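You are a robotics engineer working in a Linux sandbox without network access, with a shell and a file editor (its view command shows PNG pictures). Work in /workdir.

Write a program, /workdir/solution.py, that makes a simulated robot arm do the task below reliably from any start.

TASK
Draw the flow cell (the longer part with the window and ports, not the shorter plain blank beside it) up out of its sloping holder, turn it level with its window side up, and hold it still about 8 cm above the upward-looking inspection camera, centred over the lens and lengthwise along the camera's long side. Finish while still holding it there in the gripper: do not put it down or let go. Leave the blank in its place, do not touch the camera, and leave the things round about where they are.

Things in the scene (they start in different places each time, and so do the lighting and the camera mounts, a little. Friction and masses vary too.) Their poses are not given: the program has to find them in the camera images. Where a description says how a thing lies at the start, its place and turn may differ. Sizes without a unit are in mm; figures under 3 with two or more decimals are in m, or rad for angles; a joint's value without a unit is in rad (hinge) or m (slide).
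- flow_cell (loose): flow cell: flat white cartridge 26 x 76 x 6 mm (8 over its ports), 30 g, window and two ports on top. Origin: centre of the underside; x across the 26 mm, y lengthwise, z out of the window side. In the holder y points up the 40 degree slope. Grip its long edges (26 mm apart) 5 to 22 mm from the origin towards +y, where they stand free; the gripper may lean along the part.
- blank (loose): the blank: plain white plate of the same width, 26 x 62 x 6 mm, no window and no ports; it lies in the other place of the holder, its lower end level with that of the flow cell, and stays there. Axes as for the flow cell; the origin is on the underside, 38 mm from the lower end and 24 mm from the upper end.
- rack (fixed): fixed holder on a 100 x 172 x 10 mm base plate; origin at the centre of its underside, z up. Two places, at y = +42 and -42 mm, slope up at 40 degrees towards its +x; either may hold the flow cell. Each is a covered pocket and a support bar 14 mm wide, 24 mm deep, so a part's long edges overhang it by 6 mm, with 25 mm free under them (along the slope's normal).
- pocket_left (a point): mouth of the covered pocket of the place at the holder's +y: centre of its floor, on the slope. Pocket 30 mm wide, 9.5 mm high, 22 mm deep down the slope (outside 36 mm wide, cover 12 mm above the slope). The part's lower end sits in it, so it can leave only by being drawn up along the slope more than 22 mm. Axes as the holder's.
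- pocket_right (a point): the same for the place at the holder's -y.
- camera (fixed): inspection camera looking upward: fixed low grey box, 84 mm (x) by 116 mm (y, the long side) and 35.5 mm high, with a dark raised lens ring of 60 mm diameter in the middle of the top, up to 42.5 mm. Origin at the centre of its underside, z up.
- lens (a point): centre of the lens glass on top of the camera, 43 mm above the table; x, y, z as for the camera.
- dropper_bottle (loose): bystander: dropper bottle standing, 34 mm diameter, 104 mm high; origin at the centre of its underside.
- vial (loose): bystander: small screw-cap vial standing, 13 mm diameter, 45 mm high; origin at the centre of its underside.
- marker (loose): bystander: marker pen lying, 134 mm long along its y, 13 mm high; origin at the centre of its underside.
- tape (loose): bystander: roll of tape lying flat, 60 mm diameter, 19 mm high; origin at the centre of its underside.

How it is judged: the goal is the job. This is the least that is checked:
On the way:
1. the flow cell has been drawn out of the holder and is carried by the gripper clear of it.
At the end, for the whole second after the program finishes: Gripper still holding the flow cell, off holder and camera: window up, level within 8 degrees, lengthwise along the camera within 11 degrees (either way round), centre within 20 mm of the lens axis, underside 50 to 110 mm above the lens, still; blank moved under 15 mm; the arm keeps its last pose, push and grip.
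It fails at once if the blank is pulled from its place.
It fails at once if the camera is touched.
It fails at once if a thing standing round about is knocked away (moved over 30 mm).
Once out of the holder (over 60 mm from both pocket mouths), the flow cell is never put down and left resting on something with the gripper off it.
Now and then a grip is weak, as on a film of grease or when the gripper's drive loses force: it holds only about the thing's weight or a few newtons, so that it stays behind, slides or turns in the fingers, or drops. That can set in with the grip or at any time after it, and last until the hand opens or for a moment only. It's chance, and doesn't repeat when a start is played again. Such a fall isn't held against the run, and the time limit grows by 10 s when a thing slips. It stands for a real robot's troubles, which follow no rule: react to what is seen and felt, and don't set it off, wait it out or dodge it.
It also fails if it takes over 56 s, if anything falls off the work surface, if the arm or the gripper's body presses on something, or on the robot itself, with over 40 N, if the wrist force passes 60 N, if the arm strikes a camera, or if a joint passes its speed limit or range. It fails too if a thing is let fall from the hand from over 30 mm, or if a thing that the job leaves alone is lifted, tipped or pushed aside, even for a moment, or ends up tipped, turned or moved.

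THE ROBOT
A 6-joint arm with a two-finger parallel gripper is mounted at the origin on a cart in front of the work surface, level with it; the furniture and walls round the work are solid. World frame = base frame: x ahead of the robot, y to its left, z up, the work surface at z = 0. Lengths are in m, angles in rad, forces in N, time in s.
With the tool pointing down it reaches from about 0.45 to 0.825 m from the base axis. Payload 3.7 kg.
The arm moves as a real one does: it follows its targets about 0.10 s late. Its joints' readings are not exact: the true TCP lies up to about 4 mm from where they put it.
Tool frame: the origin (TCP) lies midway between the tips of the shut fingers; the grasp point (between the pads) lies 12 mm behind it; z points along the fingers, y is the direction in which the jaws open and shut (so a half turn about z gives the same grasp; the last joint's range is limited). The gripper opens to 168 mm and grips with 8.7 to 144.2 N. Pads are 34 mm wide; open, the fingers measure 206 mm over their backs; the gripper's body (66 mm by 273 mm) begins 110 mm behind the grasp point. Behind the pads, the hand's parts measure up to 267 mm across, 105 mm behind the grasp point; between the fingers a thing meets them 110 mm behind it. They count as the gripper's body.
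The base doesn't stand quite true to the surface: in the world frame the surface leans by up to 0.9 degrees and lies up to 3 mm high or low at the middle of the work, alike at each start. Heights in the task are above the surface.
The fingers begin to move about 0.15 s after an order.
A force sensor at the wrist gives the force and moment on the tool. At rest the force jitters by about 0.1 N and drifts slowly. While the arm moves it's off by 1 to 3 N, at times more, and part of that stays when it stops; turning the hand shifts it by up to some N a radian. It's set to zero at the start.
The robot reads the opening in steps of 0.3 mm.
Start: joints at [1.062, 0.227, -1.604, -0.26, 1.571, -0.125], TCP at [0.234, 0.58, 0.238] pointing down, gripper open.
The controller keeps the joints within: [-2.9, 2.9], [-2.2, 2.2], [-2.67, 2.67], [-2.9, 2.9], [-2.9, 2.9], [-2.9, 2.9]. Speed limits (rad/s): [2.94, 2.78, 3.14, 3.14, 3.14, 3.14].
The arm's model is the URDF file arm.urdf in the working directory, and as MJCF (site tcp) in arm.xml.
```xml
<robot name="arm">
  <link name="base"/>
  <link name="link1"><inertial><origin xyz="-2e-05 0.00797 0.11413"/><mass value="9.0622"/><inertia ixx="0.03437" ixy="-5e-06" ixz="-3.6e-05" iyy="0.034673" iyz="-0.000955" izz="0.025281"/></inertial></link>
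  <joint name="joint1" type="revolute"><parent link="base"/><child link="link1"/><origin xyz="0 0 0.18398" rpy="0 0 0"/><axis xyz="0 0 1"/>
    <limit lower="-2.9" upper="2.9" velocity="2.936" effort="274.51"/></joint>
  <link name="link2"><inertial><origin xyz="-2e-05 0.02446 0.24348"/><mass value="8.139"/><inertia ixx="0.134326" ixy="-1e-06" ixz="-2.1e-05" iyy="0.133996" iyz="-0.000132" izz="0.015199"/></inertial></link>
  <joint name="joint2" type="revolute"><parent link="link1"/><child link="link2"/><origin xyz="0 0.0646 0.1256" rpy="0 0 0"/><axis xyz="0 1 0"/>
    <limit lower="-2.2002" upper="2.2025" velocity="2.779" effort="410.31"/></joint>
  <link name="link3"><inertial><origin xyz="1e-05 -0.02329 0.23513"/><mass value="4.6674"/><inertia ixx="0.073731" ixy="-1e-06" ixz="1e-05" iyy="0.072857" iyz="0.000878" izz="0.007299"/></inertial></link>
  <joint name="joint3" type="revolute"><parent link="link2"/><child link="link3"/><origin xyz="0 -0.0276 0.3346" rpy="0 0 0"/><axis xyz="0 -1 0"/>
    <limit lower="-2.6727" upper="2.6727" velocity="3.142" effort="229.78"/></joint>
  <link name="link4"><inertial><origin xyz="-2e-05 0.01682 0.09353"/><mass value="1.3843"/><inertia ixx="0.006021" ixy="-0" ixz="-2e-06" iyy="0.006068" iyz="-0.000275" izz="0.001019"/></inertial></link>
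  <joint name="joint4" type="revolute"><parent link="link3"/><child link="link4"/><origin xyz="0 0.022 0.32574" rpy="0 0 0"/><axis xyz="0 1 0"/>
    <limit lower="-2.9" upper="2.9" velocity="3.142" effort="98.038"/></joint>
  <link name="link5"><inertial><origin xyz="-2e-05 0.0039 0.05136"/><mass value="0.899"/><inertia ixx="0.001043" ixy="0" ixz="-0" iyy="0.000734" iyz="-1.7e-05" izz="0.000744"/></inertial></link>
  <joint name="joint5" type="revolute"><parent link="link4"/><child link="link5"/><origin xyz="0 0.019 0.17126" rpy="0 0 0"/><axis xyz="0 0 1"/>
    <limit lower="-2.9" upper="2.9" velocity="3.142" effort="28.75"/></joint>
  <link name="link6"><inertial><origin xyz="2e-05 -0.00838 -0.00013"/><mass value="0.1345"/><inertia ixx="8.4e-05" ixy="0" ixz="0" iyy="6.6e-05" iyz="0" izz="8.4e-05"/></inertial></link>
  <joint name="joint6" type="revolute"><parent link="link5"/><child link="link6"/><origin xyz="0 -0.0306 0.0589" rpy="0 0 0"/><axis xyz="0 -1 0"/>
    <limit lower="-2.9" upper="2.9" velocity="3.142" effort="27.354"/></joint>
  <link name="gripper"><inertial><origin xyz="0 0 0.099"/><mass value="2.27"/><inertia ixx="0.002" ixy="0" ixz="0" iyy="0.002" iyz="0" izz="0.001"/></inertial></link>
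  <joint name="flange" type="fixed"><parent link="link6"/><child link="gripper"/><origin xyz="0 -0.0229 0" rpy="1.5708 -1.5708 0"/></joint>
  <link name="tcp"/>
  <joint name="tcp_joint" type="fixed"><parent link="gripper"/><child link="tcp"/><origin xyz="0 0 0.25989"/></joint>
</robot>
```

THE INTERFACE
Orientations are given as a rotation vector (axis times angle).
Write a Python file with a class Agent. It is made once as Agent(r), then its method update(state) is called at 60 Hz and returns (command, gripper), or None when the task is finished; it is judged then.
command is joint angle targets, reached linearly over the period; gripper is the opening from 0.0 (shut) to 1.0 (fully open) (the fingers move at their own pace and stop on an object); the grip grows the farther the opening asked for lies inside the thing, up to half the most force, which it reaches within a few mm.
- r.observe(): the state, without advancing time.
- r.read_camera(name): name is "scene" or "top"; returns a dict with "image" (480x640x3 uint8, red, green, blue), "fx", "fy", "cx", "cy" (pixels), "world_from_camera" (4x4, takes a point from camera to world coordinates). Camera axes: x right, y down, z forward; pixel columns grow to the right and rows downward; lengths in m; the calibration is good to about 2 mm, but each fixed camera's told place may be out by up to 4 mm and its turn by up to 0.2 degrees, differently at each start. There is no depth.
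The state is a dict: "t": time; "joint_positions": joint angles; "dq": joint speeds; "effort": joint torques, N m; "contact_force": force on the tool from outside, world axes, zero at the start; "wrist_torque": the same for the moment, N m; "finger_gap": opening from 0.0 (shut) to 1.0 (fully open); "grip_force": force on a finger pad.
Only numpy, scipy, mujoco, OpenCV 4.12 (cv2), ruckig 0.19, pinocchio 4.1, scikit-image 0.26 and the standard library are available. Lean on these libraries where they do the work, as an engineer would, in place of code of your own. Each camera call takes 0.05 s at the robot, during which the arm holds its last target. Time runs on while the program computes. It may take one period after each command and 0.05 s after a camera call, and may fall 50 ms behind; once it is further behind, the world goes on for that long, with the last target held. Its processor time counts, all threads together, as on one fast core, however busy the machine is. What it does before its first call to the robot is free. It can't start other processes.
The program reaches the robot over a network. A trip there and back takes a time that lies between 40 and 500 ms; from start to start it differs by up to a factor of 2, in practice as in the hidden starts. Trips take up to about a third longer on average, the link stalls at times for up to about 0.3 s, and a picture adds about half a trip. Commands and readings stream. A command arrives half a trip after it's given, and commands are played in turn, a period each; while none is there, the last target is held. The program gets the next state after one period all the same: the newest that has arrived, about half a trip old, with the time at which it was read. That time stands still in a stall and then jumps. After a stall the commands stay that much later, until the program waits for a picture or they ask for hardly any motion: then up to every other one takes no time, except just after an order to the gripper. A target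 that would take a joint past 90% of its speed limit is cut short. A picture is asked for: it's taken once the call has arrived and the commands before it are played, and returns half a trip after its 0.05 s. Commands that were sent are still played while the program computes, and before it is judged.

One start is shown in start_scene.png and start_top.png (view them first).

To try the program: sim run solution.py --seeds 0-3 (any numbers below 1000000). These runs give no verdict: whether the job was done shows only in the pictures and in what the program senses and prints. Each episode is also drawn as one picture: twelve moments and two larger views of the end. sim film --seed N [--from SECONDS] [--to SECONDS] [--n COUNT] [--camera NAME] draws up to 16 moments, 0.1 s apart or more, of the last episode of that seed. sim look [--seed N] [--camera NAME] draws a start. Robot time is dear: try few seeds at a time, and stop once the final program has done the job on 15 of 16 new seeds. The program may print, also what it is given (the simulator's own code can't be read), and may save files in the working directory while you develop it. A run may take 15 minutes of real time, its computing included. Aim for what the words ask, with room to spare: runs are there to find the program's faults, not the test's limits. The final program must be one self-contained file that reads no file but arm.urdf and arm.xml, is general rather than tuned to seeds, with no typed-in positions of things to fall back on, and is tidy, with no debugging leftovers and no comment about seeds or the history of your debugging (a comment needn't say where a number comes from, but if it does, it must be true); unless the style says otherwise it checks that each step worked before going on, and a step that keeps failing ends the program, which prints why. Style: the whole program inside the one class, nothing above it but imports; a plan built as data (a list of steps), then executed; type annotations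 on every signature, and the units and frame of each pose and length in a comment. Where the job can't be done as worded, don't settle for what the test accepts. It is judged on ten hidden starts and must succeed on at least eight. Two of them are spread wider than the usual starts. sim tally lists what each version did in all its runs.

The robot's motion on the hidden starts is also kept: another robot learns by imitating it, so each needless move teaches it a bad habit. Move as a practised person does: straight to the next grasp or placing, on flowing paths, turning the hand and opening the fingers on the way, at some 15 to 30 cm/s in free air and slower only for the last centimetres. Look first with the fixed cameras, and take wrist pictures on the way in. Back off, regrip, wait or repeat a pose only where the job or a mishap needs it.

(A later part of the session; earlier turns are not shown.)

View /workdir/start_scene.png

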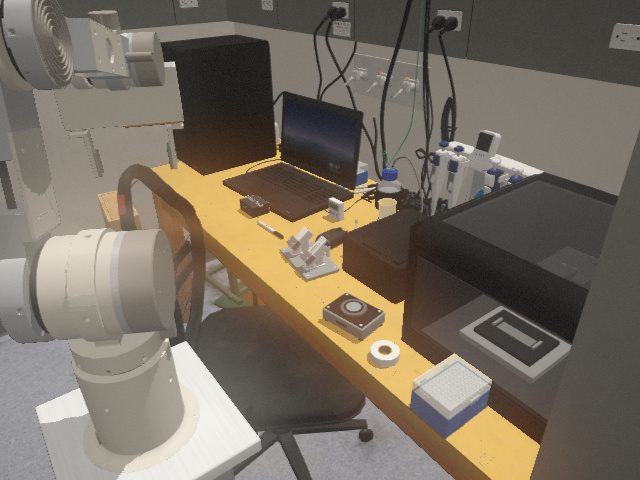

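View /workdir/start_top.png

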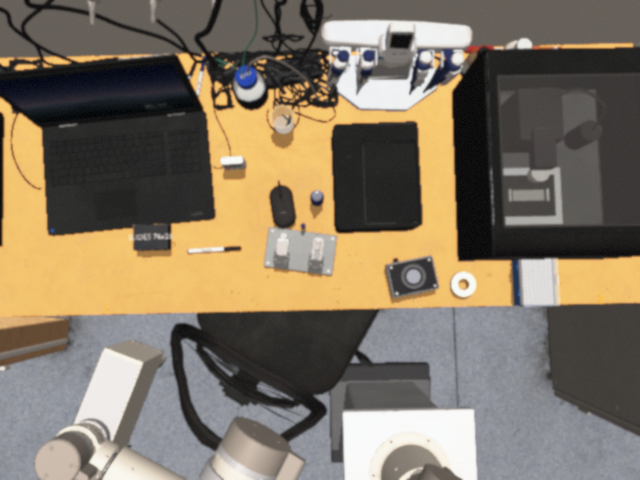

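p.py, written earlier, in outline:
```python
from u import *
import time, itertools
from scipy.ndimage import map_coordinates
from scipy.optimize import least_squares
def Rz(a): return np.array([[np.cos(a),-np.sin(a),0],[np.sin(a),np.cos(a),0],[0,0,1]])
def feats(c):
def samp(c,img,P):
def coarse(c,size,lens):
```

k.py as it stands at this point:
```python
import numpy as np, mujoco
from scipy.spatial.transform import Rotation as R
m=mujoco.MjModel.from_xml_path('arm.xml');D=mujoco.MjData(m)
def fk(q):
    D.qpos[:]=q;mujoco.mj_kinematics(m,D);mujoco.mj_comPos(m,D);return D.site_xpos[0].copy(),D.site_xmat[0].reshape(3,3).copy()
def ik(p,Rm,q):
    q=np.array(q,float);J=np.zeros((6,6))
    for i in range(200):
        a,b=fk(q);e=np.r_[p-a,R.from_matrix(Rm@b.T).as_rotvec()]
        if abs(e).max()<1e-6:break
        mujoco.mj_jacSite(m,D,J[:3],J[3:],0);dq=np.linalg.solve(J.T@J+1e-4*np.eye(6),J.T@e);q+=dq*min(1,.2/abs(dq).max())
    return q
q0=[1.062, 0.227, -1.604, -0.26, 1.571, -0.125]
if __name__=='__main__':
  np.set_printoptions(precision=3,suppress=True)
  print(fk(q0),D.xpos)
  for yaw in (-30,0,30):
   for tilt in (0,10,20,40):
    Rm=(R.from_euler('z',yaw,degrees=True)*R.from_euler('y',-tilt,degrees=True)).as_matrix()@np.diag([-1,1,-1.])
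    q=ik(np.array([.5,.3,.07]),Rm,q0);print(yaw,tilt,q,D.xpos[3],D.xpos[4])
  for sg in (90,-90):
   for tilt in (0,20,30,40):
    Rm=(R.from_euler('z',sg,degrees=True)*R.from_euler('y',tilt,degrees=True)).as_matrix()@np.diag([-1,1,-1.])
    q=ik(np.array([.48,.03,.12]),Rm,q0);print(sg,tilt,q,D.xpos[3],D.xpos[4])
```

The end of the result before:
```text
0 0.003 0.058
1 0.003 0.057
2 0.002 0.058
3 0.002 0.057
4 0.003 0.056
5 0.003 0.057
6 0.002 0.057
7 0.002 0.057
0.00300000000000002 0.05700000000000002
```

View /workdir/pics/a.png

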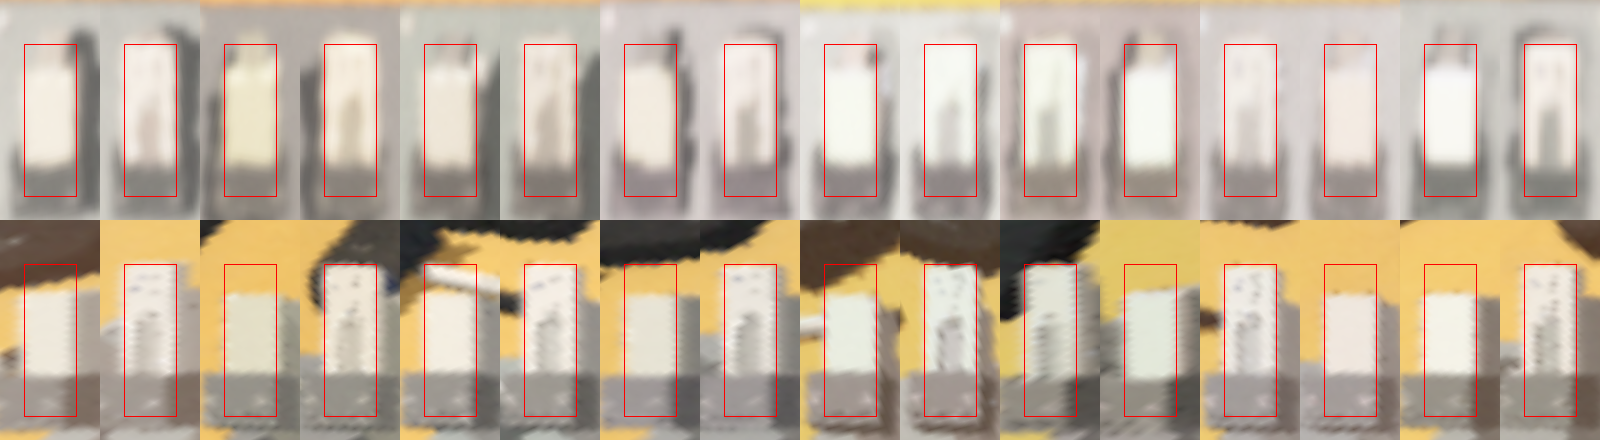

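```bash
cd /workdir; cat > exp1.py <<'E'
import sys; sys.path.insert(0,'/workdir')
import numpy as np,pickle,os
from scipy.spatial.transform import Rotation as R, Slerp
from scipy.interpolate import BSpline
from p import *
import k as K
c40,s40=np.cos(np.radians(40)),np.sin(np.radians(40))
class Agent:
    def __init__(s,r):
        s.r=r;s.log=[];s.pics=[];s.g=s.run();s.op=1.
    def pic(s,n): s.pics.append((n,s.st,s.r.read_camera('top'),s.r.read_camera('scene')))
    def update(s,st):
        s.st=st
        try: next(s.g)
        except StopIteration:
            pickle.dump((s.log,s.pics),open('data/e%03d.pkl'%len(glob.glob('data/e*')),'wb'));return None
        s.log.append((st,s.q.copy(),s.op));return s.q,s.op
    def move(s,pts,Rm,T,w=(0,.8)):
        p0,R0=K.fk(s.q);pts=np.array([p0]+pts);n=len(pts);k=min(3,n-1)
        sp=BSpline(np.r_[[0]*k,np.linspace(0,1,n-k+1),[1]*k],pts,k);u=np.linspace(0,1,200);L=np.r_[0,np.cumsum(np.linalg.norm(np.diff(sp(u),axis=0),axis=1))]
        sl=Slerp([0,1],R.from_matrix([R0,Rm]));mj=lambda x:x**3*(10-15*x+6*x*x)
        for t in np.linspace(0,1,int(T*60)):
            f=mj(t);s.q=K.ik(sp(np.interp(f*L[-1],L,u)),sl(np.clip(mj(np.clip((t-w[0])/(w[1]-w[0]),0,1)),0,1)).as_matrix(),s.q);yield
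    def wait(s,T):
        for _ in range(int(T*60)):yield
    def run(s):
        s.q=np.array(s.st['joint_positions']);s.pic('start');t,sc=s.pics[0][2:]
        sz=(.1,.172,.01);a=refine(t,sz,coarse(t,sz,0)[1:])[0]
        sz=(.084,.116,.0355);b=refine(t,sz,coarse(t,sz,1)[1:])[0]
        Rr=Rz(a[2]);up=Rr@[c40,0,s40];nr=Rr@[-s40,0,c40];lat=Rr[:,1]
        o=np.array([a[0],a[1],.003])+Rr@[.0025,-.042,.057]
        g=o+.013*up+.003*nr-[0,0,.012]+lat*0.004
        Rg=Rr@np.diag([1,-1,-1.]);s.op=.056/.168
        yield from s.move([np.array([.42,.58,.27]),g+[0,0,.2],g+[0,0,.1],g],Rg,3.2)
        yield from s.wait(.5);s.pic('grasp');F0=s.st['contact_force'].copy()
        s.op=.04/.168;yield from s.wait(.6)
        for rep in range(4):
            while s.op>.021/.168:
                s.op-=.004/60/.168;yield
                if abs((s.st['contact_force']-F0)@lat)>14:break
            yield from s.wait(.7)
            f=(s.st['contact_force']-F0)@lat;print('F',f,'gap',s.st['finger_gap']*168,'cmd',s.op*168,s.st['grip_force'])
            if abs(f)<4 and s.op<=.021/.168:break
            g=g+lat*np.sign(f)*.002
            yield from s.move([g],Rg,.4);yield from s.wait(.5)
        s.op=0;yield from s.wait(.5)
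        yield from s.move([g+.04*up],Rg,1.);yield from s.wait(.4);s.pic('drawn')
        Rc=np.stack([-lat,up,nr],1);Rf=Rz(b[2]);M=Rf@Rc.T
        e=np.array([b[0],b[1],.126])+Rf@[0,.013,.003]+M@[0,0,-.012]
        yield from s.move([g+.04*up+[0,0,.08],e+[0,0,.05],e],M@Rg,2.8,(.1,1));yield from s.wait(.6);s.pic('end')
        print(a,b,s.q)
E
sim run exp1.py --seeds 0
```

```text
seed 0: ran (23.23 s, 1.32 s of it while the program computed)
  peaks (forces smoothed over 0.04 s; joint_speed as a share of its limit): {'wrist_N': 37.48, 'joint_speed': 0.4}
  printed:
    F -19.877847146149925 gap 26.155886204023332 cmd 24.933333333333383 48.20131111671799
    F -7.8306504644812405 gap 25.6379478633496 cmd 20.933333333333398 70.83385986610665
    F 1.4679990924508073 gap 25.37897869301274 cmd 20.933333333333398 70.71748832046524
    [ 0.51982803  0.3242216  -0.19609517] [0.48670281 0.08621941 0.21129391] [ 0.42863057  0.21573572 -2.16345324 -0.6293989   0.89224366 -1.29014565]
seed 0 drawn, picture: /workdir/pics/film_9_0.png
1 run
```

View /workdir/pics/film_9_0.png

```bash
cd /workdir; cat > t3.py <<'E'
from p import *
import k as K,sys
np.set_printoptions(precision=2,suppress=True,linewidth=170)
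log,pics=pickle.load(open('data/e000.pkl','rb'))
for i in range(0,len(log),6):
    st,q,op=log[i];print(i,'%.2f'%st['t'],'cmd %.1f gap %.1f gf %.1f'%(op*168,st['finger_gap']*168,st['grip_force']),st['contact_force'],st['wrist_torque'],(K.fk(st['joint_positions'])[0]-K.fk(q)[0])*1e3)
o=[]
for n,st,t,s in pics[1:]:
    p=K.fk(st['joint_positions'])[0];col=[]
    for c in(t,s):
        u,v=proj(c,p).astype(int);col.append(cv2.resize(c['image'][v-55:v+45,u-50:u+50],None,fx=6,fy=6,interpolation=cv2.INTER_CUBIC))
    o.append(np.vstack(col))
cv2.imwrite('pics/a.png',np.hstack(o)[...,::-1])
cv2.imwrite('pics/b.png',np.vstack([np.hstack([t['image'],s['image']]) for n,st,t,s in pics[1::2]])[...,::-1])
E
python3 t3.py
```

View /workdir/pics/a.png

View /workdir/pics/b.png

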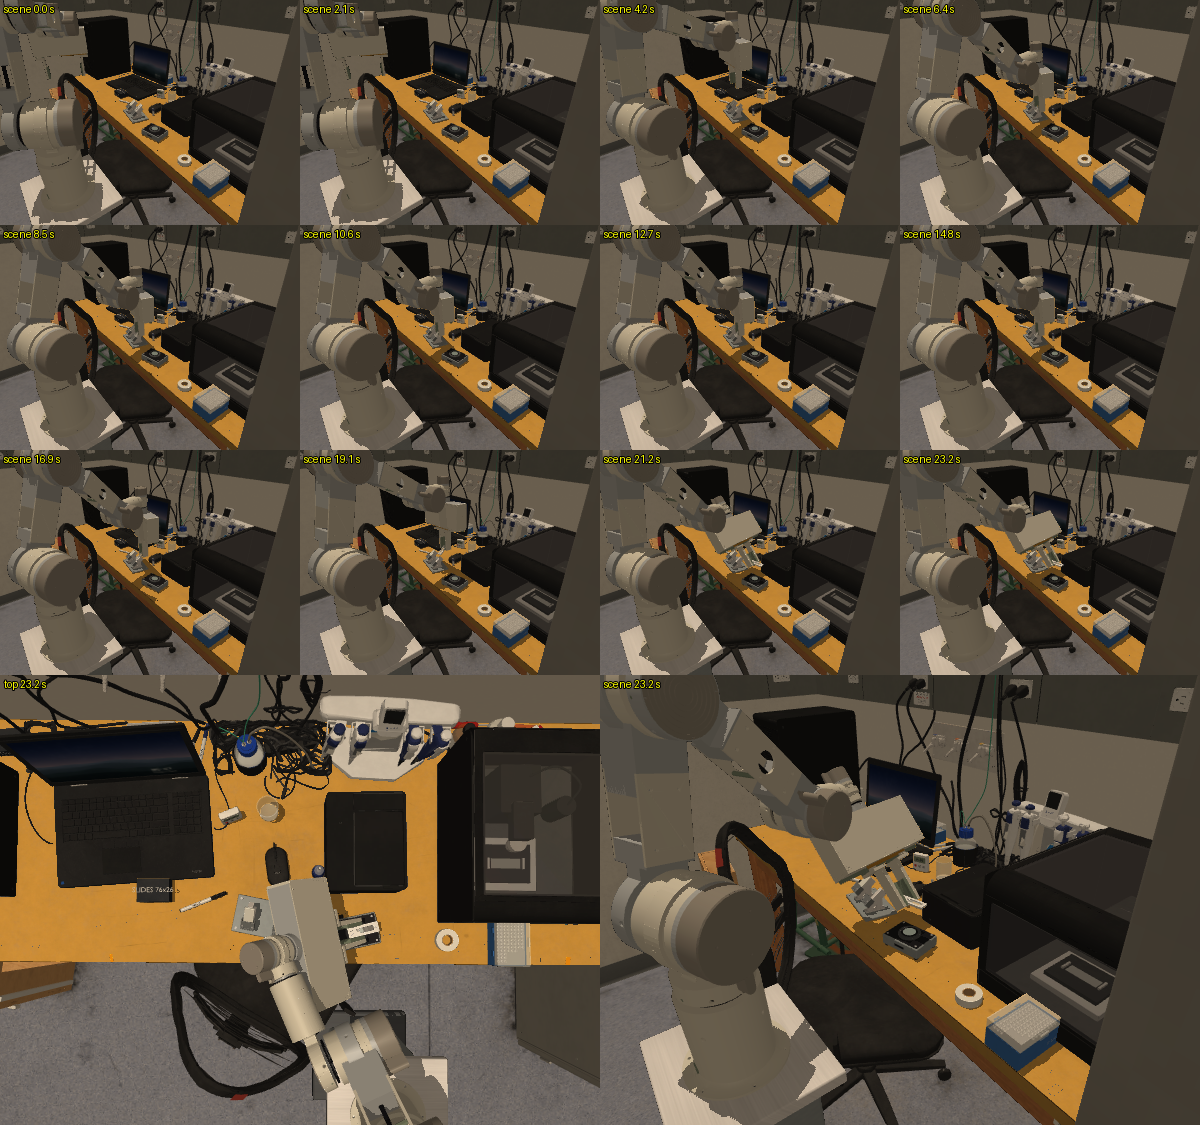

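```text
0 0.00 cmd 56.0 gap 168.1 gf 0.0 [0. 0. 0.] [-0. -0.  0.] [0. 0. 0.]
6 1.95 cmd 56.0 gap 168.1 gf 0.0 [0.1  0.03 0.08] [0. 0. 0.] [-0.18 -0.   -0.03]
12 2.06 cmd 56.0 gap 168.1 gf 0.0 [0.02 0.02 0.05] [ 0.02 -0.01 -0.01] [-1.32 -0.   -0.23]
18 2.16 cmd 56.0 gap 168.1 gf 0.0 [-0.06  0.06  0.02] [ 0.02 -0.   -0.  ] [-4.21  0.01 -0.73]
24 2.26 cmd 56.0 gap 160.6 gf 0.0 [-0.14  0.16  0.2 ] [0.01 0.03 0.01] [-9.42  0.06 -1.69]
30 2.36 cmd 56.0 gap 146.1 gf 0.0 [-0.79  0.13 -0.54] [0.   0.07 0.01] [-16.32   0.19  -3.07]
36 2.46 cmd 56.0 gap 130.5 gf 0.0 [-0.62  0.18 -0.3 ] [ 0.01  0.05 -0.02] [-23.94   1.06  -4.09]
42 2.56 cmd 56.0 gap 115.0 gf 0.0 [-0.86  0.1   0.15] [0.01 0.08 0.01] [-32.6    2.55  -5.35]
48 2.66 cmd 56.0 gap 99.4 gf 0.0 [-0.67  0.21 -0.21] [ 0.01  0.08 -0.  ] [-41.41   5.14  -6.55]
54 2.76 cmd 56.0 gap 83.9 gf 0.0 [ 0.05  1.23 -0.97] [ 0.04  0.08 -0.  ] [-49.97   9.24  -7.62]
60 2.86 cmd 56.0 gap 68.1 gf 0.0 [-0.63 -0.19  0.12] [ 0.04  0.08 -0.01] [-57.86  15.3   -8.36]
66 2.96 cmd 56.0 gap 57.8 gf 0.0 [-0.84  0.56  0.47] [0.05 0.08 0.01] [-64.21  23.65  -8.47]
72 3.06 cmd 56.0 gap 56.2 gf 0.0 [-0.07  0.7   1.13] [ 0.07  0.05 -0.01] [-68.16  34.18  -7.78]
78 3.16 cmd 56.0 gap 55.9 gf 0.0 [-0.54  0.68 -0.54] [0.1  0.03 0.01] [-69.    46.25  -6.16]
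84 3.25 cmd 56.0 gap 55.9 gf 0.0 [0.43 0.49 0.58] [ 0.12 -0.   -0.01] [-68.58  59.86  -3.7 ]
90 3.36 cmd 56.0 gap 55.9 gf 0.0 [ 0.71 -0.34  0.11] [ 0.11 -0.03  0.  ] [-61.08  70.06  -0.01]
96 3.46 cmd 56.0 gap 55.9 gf 0.0 [1.36 0.93 0.86] [ 0.12 -0.09 -0.01] [-53.51  79.29   4.43]
102 3.56 cmd 56.0 gap 55.9 gf 0.0 [ 2.1  -1.26 -0.39] [ 0.06 -0.09 -0.01] [-45.61  85.03   9.53]
108 3.65 cmd 56.0 gap 55.9 gf 0.0 [ 0.63 -0.2  -0.34] [ 0.04 -0.11 -0.02] [-39.52  89.89  16.27]
114 3.76 cmd 56.0 gap 55.9 gf 0.0 [ 2.07 -0.7   1.32] [ 0.02 -0.11 -0.02] [-31.91  85.78  24.62]
120 3.86 cmd 56.0 gap 55.9 gf 0.0 [ 1.77 -0.69  0.38] [-0.03 -0.09 -0.  ] [-26.82  78.71  36.74]
126 3.96 cmd 56.0 gap 55.9 gf 0.0 [ 0.78 -0.52  0.43] [-0.09 -0.05 -0.02] [-20.98  64.25  51.99]
132 4.04 cmd 56.0 gap 55.9 gf 0.0 [ 1.02 -2.11  2.24] [-0.16 -0.04 -0.02] [-15.2   48.66  67.57]
138 4.16 cmd 56.0 gap 55.9 gf 0.0 [ 1.75 -5.05  0.91] [-0.27 -0.08 -0.  ] [-6.2  24.5  71.26]
144 4.24 cmd 56.0 gap 55.9 gf 0.0 [ 1.89 -3.68  1.75] [-0.3  -0.1  -0.02] [-1.84 12.51 73.01]
150 4.36 cmd 56.0 gap 55.9 gf 0.0 [ 1.05 -2.29 -1.06] [-0.19 -0.06 -0.03] [ 0.59  3.37 60.14]
156 4.45 cmd 56.0 gap 55.9 gf 0.0 [ 1.48 -0.98 -1.55] [-0.1  -0.04 -0.01] [ 0.77  0.73 51.61]
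162 4.55 cmd 56.0 gap 55.9 gf 0.0 [ 1.64 -0.35 -1.52] [-0.06 -0.02 -0.02] [ 0.66 -0.27 41.13]
168 4.65 cmd 56.0 gap 55.9 gf 0.0 [ 1.27 -1.23 -1.05] [-0.06 -0.01 -0.02] [ 0.56 -0.57 31.24]
174 4.76 cmd 56.0 gap 55.9 gf 0.0 [ 0.63 -1.58 -0.61] [-0.06 -0.04 -0.  ] [ 0.47 -0.67 21.04]
180 4.86 cmd 56.0 gap 55.9 gf 0.0 [ 1.17 -1.52 -0.92] [-0.04 -0.04 -0.01] [ 0.42 -0.69 13.19]
186 4.95 cmd 56.0 gap 55.9 gf 0.0 [ 1.07 -0.92 -0.77] [-0.05 -0.03 -0.01] [ 0.41 -0.69  7.47]
192 5.06 cmd 56.0 gap 55.9 gf 0.0 [ 0.86 -1.35 -0.74] [-0.06 -0.01 -0.02] [ 0.46 -0.67  3.01]
198 5.16 cmd 56.0 gap 55.9 gf 0.0 [ 0.47 -1.39 -0.6 ] [-0.04 -0.01 -0.04] [ 0.61 -0.6   1.19]
204 5.25 cmd 56.0 gap 55.9 gf 0.0 [ 0.73 -1.5   0.  ] [-0.05 -0.03  0.01] [ 0.65 -0.4   0.74]
210 5.36 cmd 56.0 gap 55.9 gf 0.0 [ 0.78 -1.06  0.27] [-0.04 -0.01 -0.01] [ 0.58 -0.12  0.76]
216 5.46 cmd 56.0 gap 55.9 gf 0.0 [ 0.69 -1.28  0.13] [-0.05 -0.02 -0.02] [0.43 0.02 0.71]
222 5.56 cmd 40.0 gap 55.9 gf 0.0 [ 0.89 -1.15  0.23] [-0.05 -0.02 -0.01] [0.29 0.06 0.54]
228 6.22 cmd 40.0 gap 55.9 gf 0.0 [ 0.78 -1.15 -0.06] [-0.05 -0.02 -0.  ] [0.   0.   0.01]
234 6.33 cmd 40.0 gap 55.9 gf 0.0 [ 0.92 -1.16 -0.  ] [-0.03 -0.02 -0.01] [0.   0.   0.01]
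240 6.43 cmd 40.0 gap 55.9 gf 0.0 [ 0.81 -1.15  0.06] [-0.05 -0.03 -0.01] [0. 0. 0.]
246 6.53 cmd 40.0 gap 48.7 gf 0.0 [ 0.87 -1.18  0.09] [-0.05 -0.02 -0.02] [-0.  0.  0.]
252 6.63 cmd 40.0 gap 41.2 gf 0.0 [ 0.81 -1.05  0.07] [-0.05 -0.01 -0.01] [0. 0. 0.]
258 6.73 cmd 39.9 gap 40.1 gf 0.0 [ 0.92 -1.18  0.14] [-0.03 -0.02 -0.01] [0. 0. 0.]
264 6.82 cmd 39.5 gap 40.1 gf 0.0 [ 0.97 -1.08 -0.05] [-0.04 -0.04 -0.02] [0. 0. 0.]
270 6.93 cmd 39.1 gap 39.9 gf 0.0 [ 0.87 -1.11  0.09] [-0.05 -0.03 -0.01] [-0.  0. -0.]
276 7.03 cmd 38.7 gap 39.9 gf 0.0 [ 0.89 -1.25  0.04] [-0.05 -0.04 -0.  ] [-0. -0. -0.]
282 7.13 cmd 38.3 gap 39.9 gf 0.0 [ 0.77 -1.15 -0.01] [-0.05 -0.02 -0.01] [-0.  0.  0.]
288 7.23 cmd 37.9 gap 39.4 gf 0.0 [ 0.87 -1.11  0.07] [-0.05 -0.02 -0.03] [-0.  0.  0.]
294 7.33 cmd 37.5 gap 39.1 gf 0.0 [ 0.79 -1.09 -0.03] [-0.05 -0.02 -0.01] [0. 0. 0.]
300 7.43 cmd 37.1 gap 38.6 gf 0.0 [ 0.85 -1.14  0.08] [-0.04 -0.02  0.  ] [-0.  0. -0.]
306 7.53 cmd 36.7 gap 38.3 gf 0.0 [ 0.85 -1.09 -0.  ] [-0.04 -0.03 -0.  ] [-0.  0.  0.]
312 7.62 cmd 36.3 gap 37.8 gf 0.0 [ 0.81 -1.09 -0.09] [-0.06 -0.02 -0.01] [-0. -0. -0.]
318 7.73 cmd 35.9 gap 37.6 gf 0.1 [ 0.91 -1.22  0.15] [-0.09 -0.03 -0.02] [ 0. -0.  0.]
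324 7.83 cmd 35.5 gap 37.0 gf 0.1 [ 0.89 -1.25  0.01] [-0.08 -0.04 -0.02] [ 0. -0. -0.]
330 7.93 cmd 35.1 gap 36.5 gf 0.1 [ 0.99 -1.23 -0.02] [-0.08 -0.03 -0.  ] [ 0. -0.  0.]
336 8.03 cmd 34.7 gap 36.3 gf 0.1 [ 0.93 -1.36  0.03] [-0.08 -0.05 -0.02] [-0. -0. -0.]
342 8.13 cmd 34.3 gap 35.7 gf 0.1 [ 1.03 -1.26 -0.17] [-0.08 -0.02 -0.01] [ 0. -0. -0.]
348 8.22 cmd 33.9 gap 35.5 gf 0.1 [ 0.86 -1.29  0.06] [-0.09 -0.03 -0.01] [ 0. -0. -0.]
354 8.32 cmd 33.5 gap 35.0 gf 0.1 [ 0.91 -1.4  -0.04] [-0.07 -0.02 -0.01] [0. 0. 0.]
360 8.43 cmd 33.1 gap 34.7 gf 0.1 [ 0.88 -1.31  0.03] [-0.08 -0.04 -0.01] [ 0. -0.  0.]
366 8.53 cmd 32.7 gap 34.2 gf 0.1 [ 0.89 -1.17  0.03] [-0.08 -0.03 -0.  ] [-0. -0. -0.]
372 8.63 cmd 32.3 gap 33.9 gf 0.1 [ 0.93 -1.26 -0.11] [-0.08 -0.03 -0.  ] [ 0. -0.  0.]
378 8.73 cmd 31.9 gap 33.4 gf 0.7 [ 1.16 -2.59  0.87] [-0.46 -0.04  0.01] [ 0.03 -0.07  0.  ]
384 8.83 cmd 31.5 gap 33.1 gf 1.2 [ 0.16 -3.4   2.06] [-0.71  0.2   0.01] [ 0.08 -0.19  0.01]
390 8.93 cmd 31.1 gap 32.6 gf 1.6 [-0.55 -4.09  3.1 ] [-0.91  0.36  0.01] [ 0.12 -0.3   0.01]
396 9.03 cmd 30.7 gap 32.4 gf 1.9 [-0.4  -4.73  3.72] [-1.07  0.39  0.03] [ 0.17 -0.41  0.01]
402 9.13 cmd 30.3 gap 31.9 gf 2.2 [-0.84 -5.37  4.4 ] [-1.27  0.49  0.02] [ 0.21 -0.53  0.02]
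408 9.23 cmd 29.9 gap 31.6 gf 2.5 [-1.04 -5.91  4.79] [-1.43  0.53  0.03] [ 0.26 -0.64  0.02]
414 9.33 cmd 29.5 gap 31.1 gf 2.9 [-1.15 -6.47  5.54] [-1.62  0.62  0.04] [ 0.31 -0.76  0.02]
420 9.43 cmd 29.1 gap 30.8 gf 3.1 [-1.01 -7.    5.91] [-1.74  0.58  0.05] [ 0.35 -0.88  0.02]
426 9.53 cmd 28.7 gap 30.3 gf 3.2 [-0.55 -7.23  5.51] [-1.82  0.48  0.07] [ 0.41 -0.98  0.03]
432 9.63 cmd 28.3 gap 30.0 gf 3.7 [-1.29 -8.14  7.05] [-2.07  0.7   0.04] [ 0.46 -1.09  0.05]
438 9.72 cmd 27.9 gap 29.5 gf 3.7 [-0.64 -8.35  5.99] [-2.08  0.45  0.07] [ 0.51 -1.19  0.05]
444 9.83 cmd 27.5 gap 29.3 gf 4.1 [-1.18 -8.98  7.42] [-2.29  0.64  0.07] [ 0.55 -1.28  0.06]
450 9.93 cmd 27.1 gap 29.0 gf 4.5 [-2.04 -9.61  8.62] [-2.5   0.87  0.06] [ 0.6  -1.38  0.06]
456 10.03 cmd 26.7 gap 28.5 gf 4.4 [-0.25 -9.53  7.21] [-2.47  0.41  0.08] [ 0.67 -1.49  0.08]
462 10.13 cmd 26.3 gap 28.2 gf 4.8 [ -1.07 -10.44   8.71] [-2.71  0.69  0.09] [ 0.71 -1.6   0.09]
468 10.23 cmd 25.9 gap 27.7 gf 5.3 [ -2.11 -11.16  10.14] [-2.95  0.91  0.1 ] [ 0.76 -1.7   0.1 ]
474 10.32 cmd 25.5 gap 27.5 gf 6.0 [ -3.16 -12.09  11.66] [-3.21  1.26  0.11] [ 0.79 -1.81  0.1 ]
480 10.43 cmd 25.1 gap 26.9 gf 10.7 [ -5.88 -13.3   14.03] [-3.64  2.05  0.18] [ 0.81 -1.89  0.09]
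486 10.53 cmd 24.9 gap 26.7 gf 18.4 [ -8.9  -14.18  16.62] [-4.01  2.91  0.32] [ 0.82 -1.94  0.09]
492 10.63 cmd 24.9 gap 26.7 gf 26.0 [-11.21 -15.17  20.06] [-4.33  3.56  0.37] [ 0.8  -2.    0.06]
498 10.73 cmd 24.9 gap 26.4 gf 34.3 [-14.25 -16.41  23.13] [-4.73  4.4   0.41] [ 0.78 -2.07  0.04]
504 10.83 cmd 24.9 gap 26.2 gf 43.7 [-16.84 -17.31  26.38] [-5.06  5.12  0.48] [ 0.77 -2.13  0.01]
510 10.93 cmd 24.9 gap 26.2 gf 48.1 [-17.79 -17.75  27.89] [-5.19  5.42  0.49] [ 0.76 -2.15  0.01]
516 11.03 cmd 24.9 gap 26.2 gf 48.2 [-17.97 -17.76  28.02] [-5.23  5.41  0.5 ] [ 0.76 -2.15  0.01]
522 11.13 cmd 24.9 gap 26.2 gf 48.2 [-17.82 -17.86  27.92] [-5.22  5.42  0.51] [ 0.76 -2.15  0.01]
528 11.23 cmd 24.9 gap 26.2 gf 48.2 [-17.84 -17.62  27.96] [-5.23  5.42  0.49] [ 0.77 -2.14  0.01]
534 11.32 cmd 24.9 gap 26.2 gf 48.2 [-17.95 -17.66  27.98] [-5.21  5.41  0.51] [ 0.85 -1.7   0.01]
540 11.43 cmd 24.9 gap 26.2 gf 48.2 [-17.89 -17.55  28.02] [-5.22  5.42  0.51] [ 1.03 -0.78  0.01]
546 11.53 cmd 24.9 gap 26.2 gf 47.3 [-14.   -16.5   25.74] [-4.82  4.31  0.46] [ 1.11 -0.26  0.01]
552 11.62 cmd 24.9 gap 25.9 gf 44.1 [ -7.76 -11.3   18.01] [-3.23  2.51  0.26] [ 0.99 -0.43  0.03]
558 11.73 cmd 24.9 gap 25.9 gf 41.7 [-0.76 -7.53 10.25] [-1.97  0.62  0.1 ] [ 0.83 -0.73  0.07]
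564 11.83 cmd 24.9 gap 25.9 gf 41.5 [ 0.46 -6.2   8.55] [-1.59  0.23  0.07] [ 0.78 -0.83  0.08]
570 11.93 cmd 24.9 gap 25.9 gf 41.5 [ 0.43 -6.24  8.71] [-1.6   0.25  0.07] [ 0.78 -0.83  0.08]
576 12.03 cmd 24.9 gap 25.9 gf 41.5 [ 0.31 -6.29  8.67] [-1.61  0.26  0.07] [ 0.78 -0.83  0.08]
582 12.13 cmd 24.7 gap 25.9 gf 41.5 [ 0.33 -6.24  8.62] [-1.59  0.25  0.08] [ 0.78 -0.83  0.08]
588 12.23 cmd 24.3 gap 25.9 gf 41.5 [ 0.39 -6.15  8.72] [-1.61  0.26  0.07] [ 0.78 -0.83  0.08]
594 12.32 cmd 23.9 gap 25.9 gf 41.5 [ 0.34 -6.2   8.7 ] [-1.61  0.27  0.07] [ 0.78 -0.83  0.08]
600 12.43 cmd 23.5 gap 25.9 gf 42.9 [ 0.27 -6.27  8.8 ] [-1.64  0.28  0.08] [ 0.78 -0.83  0.08]
606 12.53 cmd 23.1 gap 25.9 gf 53.0 [-0.57 -7.54  9.6 ] [-2.05  0.55  0.12] [ 0.78 -0.85  0.07]
612 12.62 cmd 22.7 gap 25.6 gf 63.6 [-0.83 -8.73 10.94] [-2.35  0.62  0.15] [ 0.77 -0.87  0.06]
618 12.73 cmd 22.3 gap 25.6 gf 70.8 [-1.68 -8.9  11.39] [-2.41  0.81  0.16] [ 0.77 -0.88  0.06]
624 12.83 cmd 21.9 gap 25.6 gf 70.8 [-1.72 -8.57 11.5 ] [-2.32  0.86  0.16] [ 0.77 -0.88  0.06]
630 12.93 cmd 21.5 gap 25.6 gf 70.8 [-1.82 -8.48 11.42] [-2.3   0.86  0.15] [ 0.77 -0.88  0.06]
636 13.03 cmd 21.1 gap 25.6 gf 70.8 [-1.73 -8.55 11.48] [-2.33  0.86  0.16] [ 0.78 -0.88  0.06]
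642 13.12 cmd 20.9 gap 25.6 gf 70.8 [-1.74 -8.6  11.49] [-2.33  0.88  0.17] [ 0.77 -0.88  0.06]
648 13.23 cmd 20.9 gap 25.6 gf 70.8 [-1.71 -8.52 11.43] [-2.33  0.85  0.16] [ 0.77 -0.88  0.06]
654 13.32 cmd 20.9 gap 25.6 gf 70.8 [-1.77 -8.62 11.37] [-2.32  0.86  0.16] [ 0.77 -0.88  0.06]
660 13.43 cmd 20.9 gap 25.6 gf 70.8 [-1.84 -8.51 11.51] [-2.32  0.86  0.16] [ 0.77 -0.89  0.06]
666 13.53 cmd 20.9 gap 25.6 gf 70.8 [-1.68 -8.55 11.4 ] [-2.33  0.87  0.16] [ 0.77 -0.89  0.06]
672 13.62 cmd 20.9 gap 25.6 gf 70.8 [-1.71 -8.52 11.47] [-2.32  0.85  0.15] [ 0.77 -0.88  0.06]
678 13.73 cmd 20.9 gap 25.6 gf 70.8 [-1.67 -8.52 11.53] [-2.33  0.86  0.15] [ 0.77 -0.88  0.06]
684 13.83 cmd 20.9 gap 25.6 gf 70.8 [-1.85 -8.57 11.43] [-2.32  0.86  0.16] [ 0.78 -0.87  0.06]
690 13.93 cmd 20.9 gap 25.6 gf 70.8 [-1.68 -8.44 11.56] [-2.33  0.87  0.16] [ 0.87 -0.43  0.06]
696 14.03 cmd 20.9 gap 25.6 gf 70.8 [-1.78 -8.49 11.5 ] [-2.32  0.87  0.15] [1.05 0.48 0.06]
702 14.12 cmd 20.9 gap 25.6 gf 70.8 [-0.36 -6.67  9.98] [-1.77  0.45  0.1 ] [1.13 1.01 0.06]
708 14.23 cmd 20.9 gap 25.4 gf 70.7 [ 4.77 -3.01  4.35] [-0.58 -1.05 -0.05] [1.02 0.86 0.11]
714 14.32 cmd 20.9 gap 25.4 gf 70.7 [ 6.98 -0.74  2.99] [ 0.09 -1.72 -0.13] [0.85 0.72 0.23]
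720 14.43 cmd 20.9 gap 25.4 gf 70.7 [ 5.98 -0.73  3.02] [ 0.15 -1.44 -0.13] [0.69 0.4  0.33]
726 14.53 cmd 20.9 gap 25.4 gf 70.7 [ 6.13 -0.67  3.15] [ 0.14 -1.44 -0.12] [0.67 0.36 0.35]
732 14.63 cmd 20.9 gap 25.4 gf 70.7 [ 6.02 -0.78  3.  ] [ 0.14 -1.46 -0.12] [0.67 0.36 0.35]
738 14.72 cmd 20.9 gap 25.4 gf 70.7 [ 6.02 -0.67  3.02] [ 0.15 -1.45 -0.13] [0.67 0.36 0.35]
744 14.83 cmd 20.9 gap 25.4 gf 70.7 [ 5.92 -0.69  3.01] [ 0.16 -1.45 -0.13] [0.67 0.36 0.35]
750 14.92 cmd 20.9 gap 25.4 gf 70.7 [ 6.08 -0.74  3.01] [ 0.15 -1.44 -0.12] [0.67 0.37 0.35]
756 15.03 cmd 20.9 gap 25.4 gf 70.7 [ 5.99 -0.71  3.08] [ 0.16 -1.46 -0.12] [0.67 0.36 0.35]
762 15.13 cmd 20.9 gap 25.4 gf 70.7 [ 6.05 -0.65  3.11] [ 0.15 -1.44 -0.13] [0.67 0.36 0.35]
768 15.22 cmd 20.9 gap 25.4 gf 70.7 [ 5.98 -0.63  3.18] [ 0.15 -1.46 -0.14] [0.67 0.36 0.35]
774 15.33 cmd 20.9 gap 25.4 gf 70.7 [ 6.05 -0.64  3.05] [ 0.17 -1.44 -0.13] [0.67 0.36 0.35]
780 15.43 cmd 0.0 gap 25.4 gf 70.7 [ 6.   -0.61  3.03] [ 0.15 -1.44 -0.13] [0.67 0.36 0.35]
786 15.53 cmd 0.0 gap 25.4 gf 70.7 [ 6.01 -0.67  3.02] [ 0.16 -1.45 -0.13] [0.67 0.36 0.35]
792 15.63 cmd 0.0 gap 25.4 gf 70.7 [ 6.09 -0.65  2.98] [ 0.15 -1.44 -0.13] [0.67 0.36 0.35]
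798 15.73 cmd 0.0 gap 25.4 gf 70.7 [ 6.   -0.64  3.03] [ 0.15 -1.46 -0.13] [0.67 0.36 0.35]
804 15.83 cmd 0.0 gap 25.4 gf 70.7 [ 6.03 -0.61  3.1 ] [ 0.15 -1.45 -0.12] [0.67 0.36 0.35]
810 15.93 cmd 0.0 gap 25.4 gf 70.7 [ 6.13 -0.63  3.14] [ 0.16 -1.45 -0.13] [0.66 0.36 0.34]
816 16.02 cmd 0.0 gap 25.4 gf 70.7 [ 6.1  -0.79  3.07] [ 0.16 -1.45 -0.13] [ 0.07  0.48 -0.17]
822 16.12 cmd 0.0 gap 25.4 gf 70.7 [ 6.03 -0.68  3.  ] [ 0.15 -1.44 -0.12] [-2.05  0.9  -1.98]
828 16.23 cmd 0.0 gap 25.4 gf 70.7 [ 5.86 -0.51  3.04] [ 0.17 -1.4  -0.13] [-5.89  1.66 -5.26]
834 16.33 cmd 0.0 gap 25.4 gf 70.7 [ 3.31 -0.75  1.55] [ 0.09 -0.72 -0.08] [-11.05   2.42  -9.67]
840 16.40 cmd 0.0 gap 25.4 gf 70.7 [-0.31 -1.31 -1.  ] [-0.04  0.06 -0.02] [-16.44   3.1  -14.23]
846 16.53 cmd 0.0 gap 25.4 gf 70.7 [ 0.24 -0.6  -0.58] [-0.03  0.01 -0.01] [-16.53   3.12 -14.33]
852 16.62 cmd 0.0 gap 25.4 gf 70.7 [ 1.39 -1.19  0.35] [-0.04 -0.11 -0.01] [-16.23   3.39 -14.01]
858 16.73 cmd 0.0 gap 25.4 gf 70.7 [ 0.03 -0.38 -1.43] [-0.04  0.07 -0.02] [-15.11   2.81 -12.91]
864 16.82 cmd 0.0 gap 25.4 gf 70.7 [ 1.39 -0.57  0.25] [-0.06 -0.05 -0.02] [-10.     2.04  -8.58]
870 16.93 cmd 0.0 gap 25.4 gf 70.7 [ 1.67 -1.33 -0.21] [-0.05 -0.08 -0.02] [-4.74  1.05 -4.08]
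876 17.02 cmd 0.0 gap 25.4 gf 70.7 [ 1.11 -1.21  0.4 ] [-0.07 -0.06 -0.02] [-1.46  0.31 -1.22]
882 17.13 cmd 0.0 gap 25.4 gf 70.7 [ 1.15 -1.01  0.24] [-0.06 -0.06 -0.01] [-0.02  0.03  0.11]
888 17.23 cmd 0.0 gap 25.4 gf 70.7 [ 0.75 -1.18 -0.37] [-0.05 -0.01 -0.02] [-0.01 -0.01  0.16]
894 17.89 cmd 0.0 gap 25.4 gf 70.7 [ 0.73 -0.87 -0.42] [-0.03 -0.02 -0.  ] [0.04 0.01 0.14]
900 17.99 cmd 0.0 gap 25.4 gf 70.7 [ 0.77 -0.98 -0.41] [-0.04 -0.02 -0.02] [ 0.01  0.   -0.2 ]
906 18.10 cmd 0.0 gap 25.4 gf 70.7 [ 0.87 -1.1  -0.47] [-0.05 -0.04 -0.02] [ 0.    0.01 -1.24]
912 18.20 cmd 0.0 gap 25.4 gf 70.7 [ 0.73 -1.11 -0.51] [-0.03 -0.02 -0.02] [ 0.02  0.1  -3.43]
918 18.29 cmd 0.0 gap 25.4 gf 70.7 [ 0.99 -1.08 -0.54] [-0.04 -0.03 -0.02] [-0.04  0.41 -7.17]
924 18.40 cmd 0.0 gap 25.4 gf 70.7 [ 0.91 -1.04 -0.83] [-0.04 -0.01 -0.02] [  0.01   1.34 -11.67]
930 18.49 cmd 0.0 gap 25.4 gf 70.7 [ 0.82 -0.99 -0.86] [-0.03 -0.03 -0.02] [  0.74   3.58 -16.  ]
936 18.60 cmd 0.0 gap 25.4 gf 70.7 [ 0.18 -0.55 -0.85] [-0.03 -0.03 -0.02] [  2.13   7.2  -18.93]
942 18.69 cmd 0.0 gap 25.4 gf 70.7 [ 0.71 -0.75 -0.95] [ 0.01 -0.05 -0.01] [  4.12  12.5  -21.56]
948 18.79 cmd 0.0 gap 25.4 gf 70.7 [ 1.1  -0.56 -0.02] [ 0.05 -0.08 -0.01] [  6.38  18.88 -22.26]
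954 18.90 cmd 0.0 gap 25.4 gf 70.7 [ 1.16 -0.35 -0.59] [ 0.09 -0.13 -0.02] [  8.58  24.85 -20.63]
960 18.99 cmd 0.0 gap 25.4 gf 70.7 [ 0.94 -1.21 -0.76] [ 0.16 -0.16 -0.02] [ 11.02  31.1  -18.96]
966 19.10 cmd 0.0 gap 25.4 gf 70.7 [ 0.67 -0.86 -0.06] [ 0.23 -0.21 -0.01] [ 12.69  34.93 -15.13]
972 19.20 cmd 0.0 gap 25.4 gf 70.7 [ 0.28 -0.75  0.76] [ 0.33 -0.27 -0.01] [ 14.14  38.22 -11.75]
978 19.30 cmd 0.0 gap 25.4 gf 70.7 [-0.03 -0.57 -0.01] [ 0.44 -0.33 -0.01] [15.25 39.97 -8.41]
984 19.40 cmd 0.0 gap 25.4 gf 70.7 [ 1.   -1.05 -1.65] [ 0.57 -0.38 -0.  ] [15.9  40.52 -5.19]
990 19.50 cmd 0.0 gap 25.4 gf 70.7 [ 1.11 -0.19 -0.21] [ 0.73 -0.4   0.01] [15.91 40.4  -2.12]
996 19.60 cmd 0.0 gap 25.4 gf 70.7 [ 1.64  0.27 -0.84] [ 0.91 -0.4   0.02] [16.24 39.62  1.61]
1002 19.70 cmd 0.0 gap 25.4 gf 70.7 [ 0.78 -0.52 -1.16] [ 1.06 -0.35  0.02] [15.63 37.65  4.75]
1008 19.80 cmd 0.0 gap 25.4 gf 70.7 [-0.45  0.22 -1.02] [ 1.25 -0.27  0.  ] [13.77 34.43  7.24]
1014 19.88 cmd 0.0 gap 25.4 gf 70.7 [-0.91 -0.79 -1.44] [ 1.37 -0.2   0.01] [13.05 32.66 10.23]
1020 20.00 cmd 0.0 gap 25.4 gf 70.7 [ 0.3  -0.05 -1.28] [ 1.49 -0.08 -0.01] [10.42 25.66 12.5 ]
1026 20.10 cmd 0.0 gap 25.4 gf 70.7 [ 0.21 -1.41 -1.19] [ 1.57  0.02 -0.02] [ 8.29 19.98 14.43]
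1032 20.20 cmd 0.0 gap 25.4 gf 70.7 [-0.82 -0.8  -0.51] [ 1.65  0.12 -0.02] [ 5.99 13.84 15.17]
1038 20.30 cmd 0.0 gap 25.4 gf 70.7 [-0.73 -0.15 -0.86] [ 1.68  0.24 -0.03] [ 3.84  8.15 14.12]
1044 20.39 cmd 0.0 gap 25.4 gf 70.7 [-0.82 -0.28 -1.13] [ 1.75  0.3  -0.05] [ 2.31  4.2  11.98]
1050 20.50 cmd 0.0 gap 25.4 gf 70.7 [-1.32 -0.78 -1.4 ] [ 1.77  0.37 -0.03] [1.35 1.55 8.4 ]
1056 20.60 cmd 0.0 gap 25.4 gf 70.7 [-0.39 -0.45 -1.54] [ 1.81  0.41 -0.05] [0.81 0.57 4.92]
1062 20.68 cmd 0.0 gap 25.4 gf 70.7 [-0.48 -0.47 -1.76] [ 1.83  0.41 -0.03] [0.6  0.31 2.78]
1068 20.80 cmd 0.0 gap 25.4 gf 70.7 [-0.86 -0.44 -1.1 ] [ 1.83  0.41 -0.04] [0.51 0.18 1.15]
1074 20.90 cmd 0.0 gap 25.4 gf 70.7 [-0.74 -0.37 -1.2 ] [ 1.82  0.42 -0.03] [0.41 0.11 0.64]
1080 20.98 cmd 0.0 gap 25.4 gf 70.7 [-0.72 -0.46 -0.83] [ 1.8   0.41 -0.03] [0.46 0.07 0.65]
1086 21.10 cmd 0.0 gap 25.4 gf 70.7 [-0.68 -0.29 -0.8 ] [ 1.81  0.41 -0.02] [0.39 0.01 0.56]
1092 21.20 cmd 0.0 gap 25.4 gf 70.7 [-0.71 -0.32 -0.83] [ 1.81  0.44 -0.04] [ 0.22 -0.01  0.33]
```

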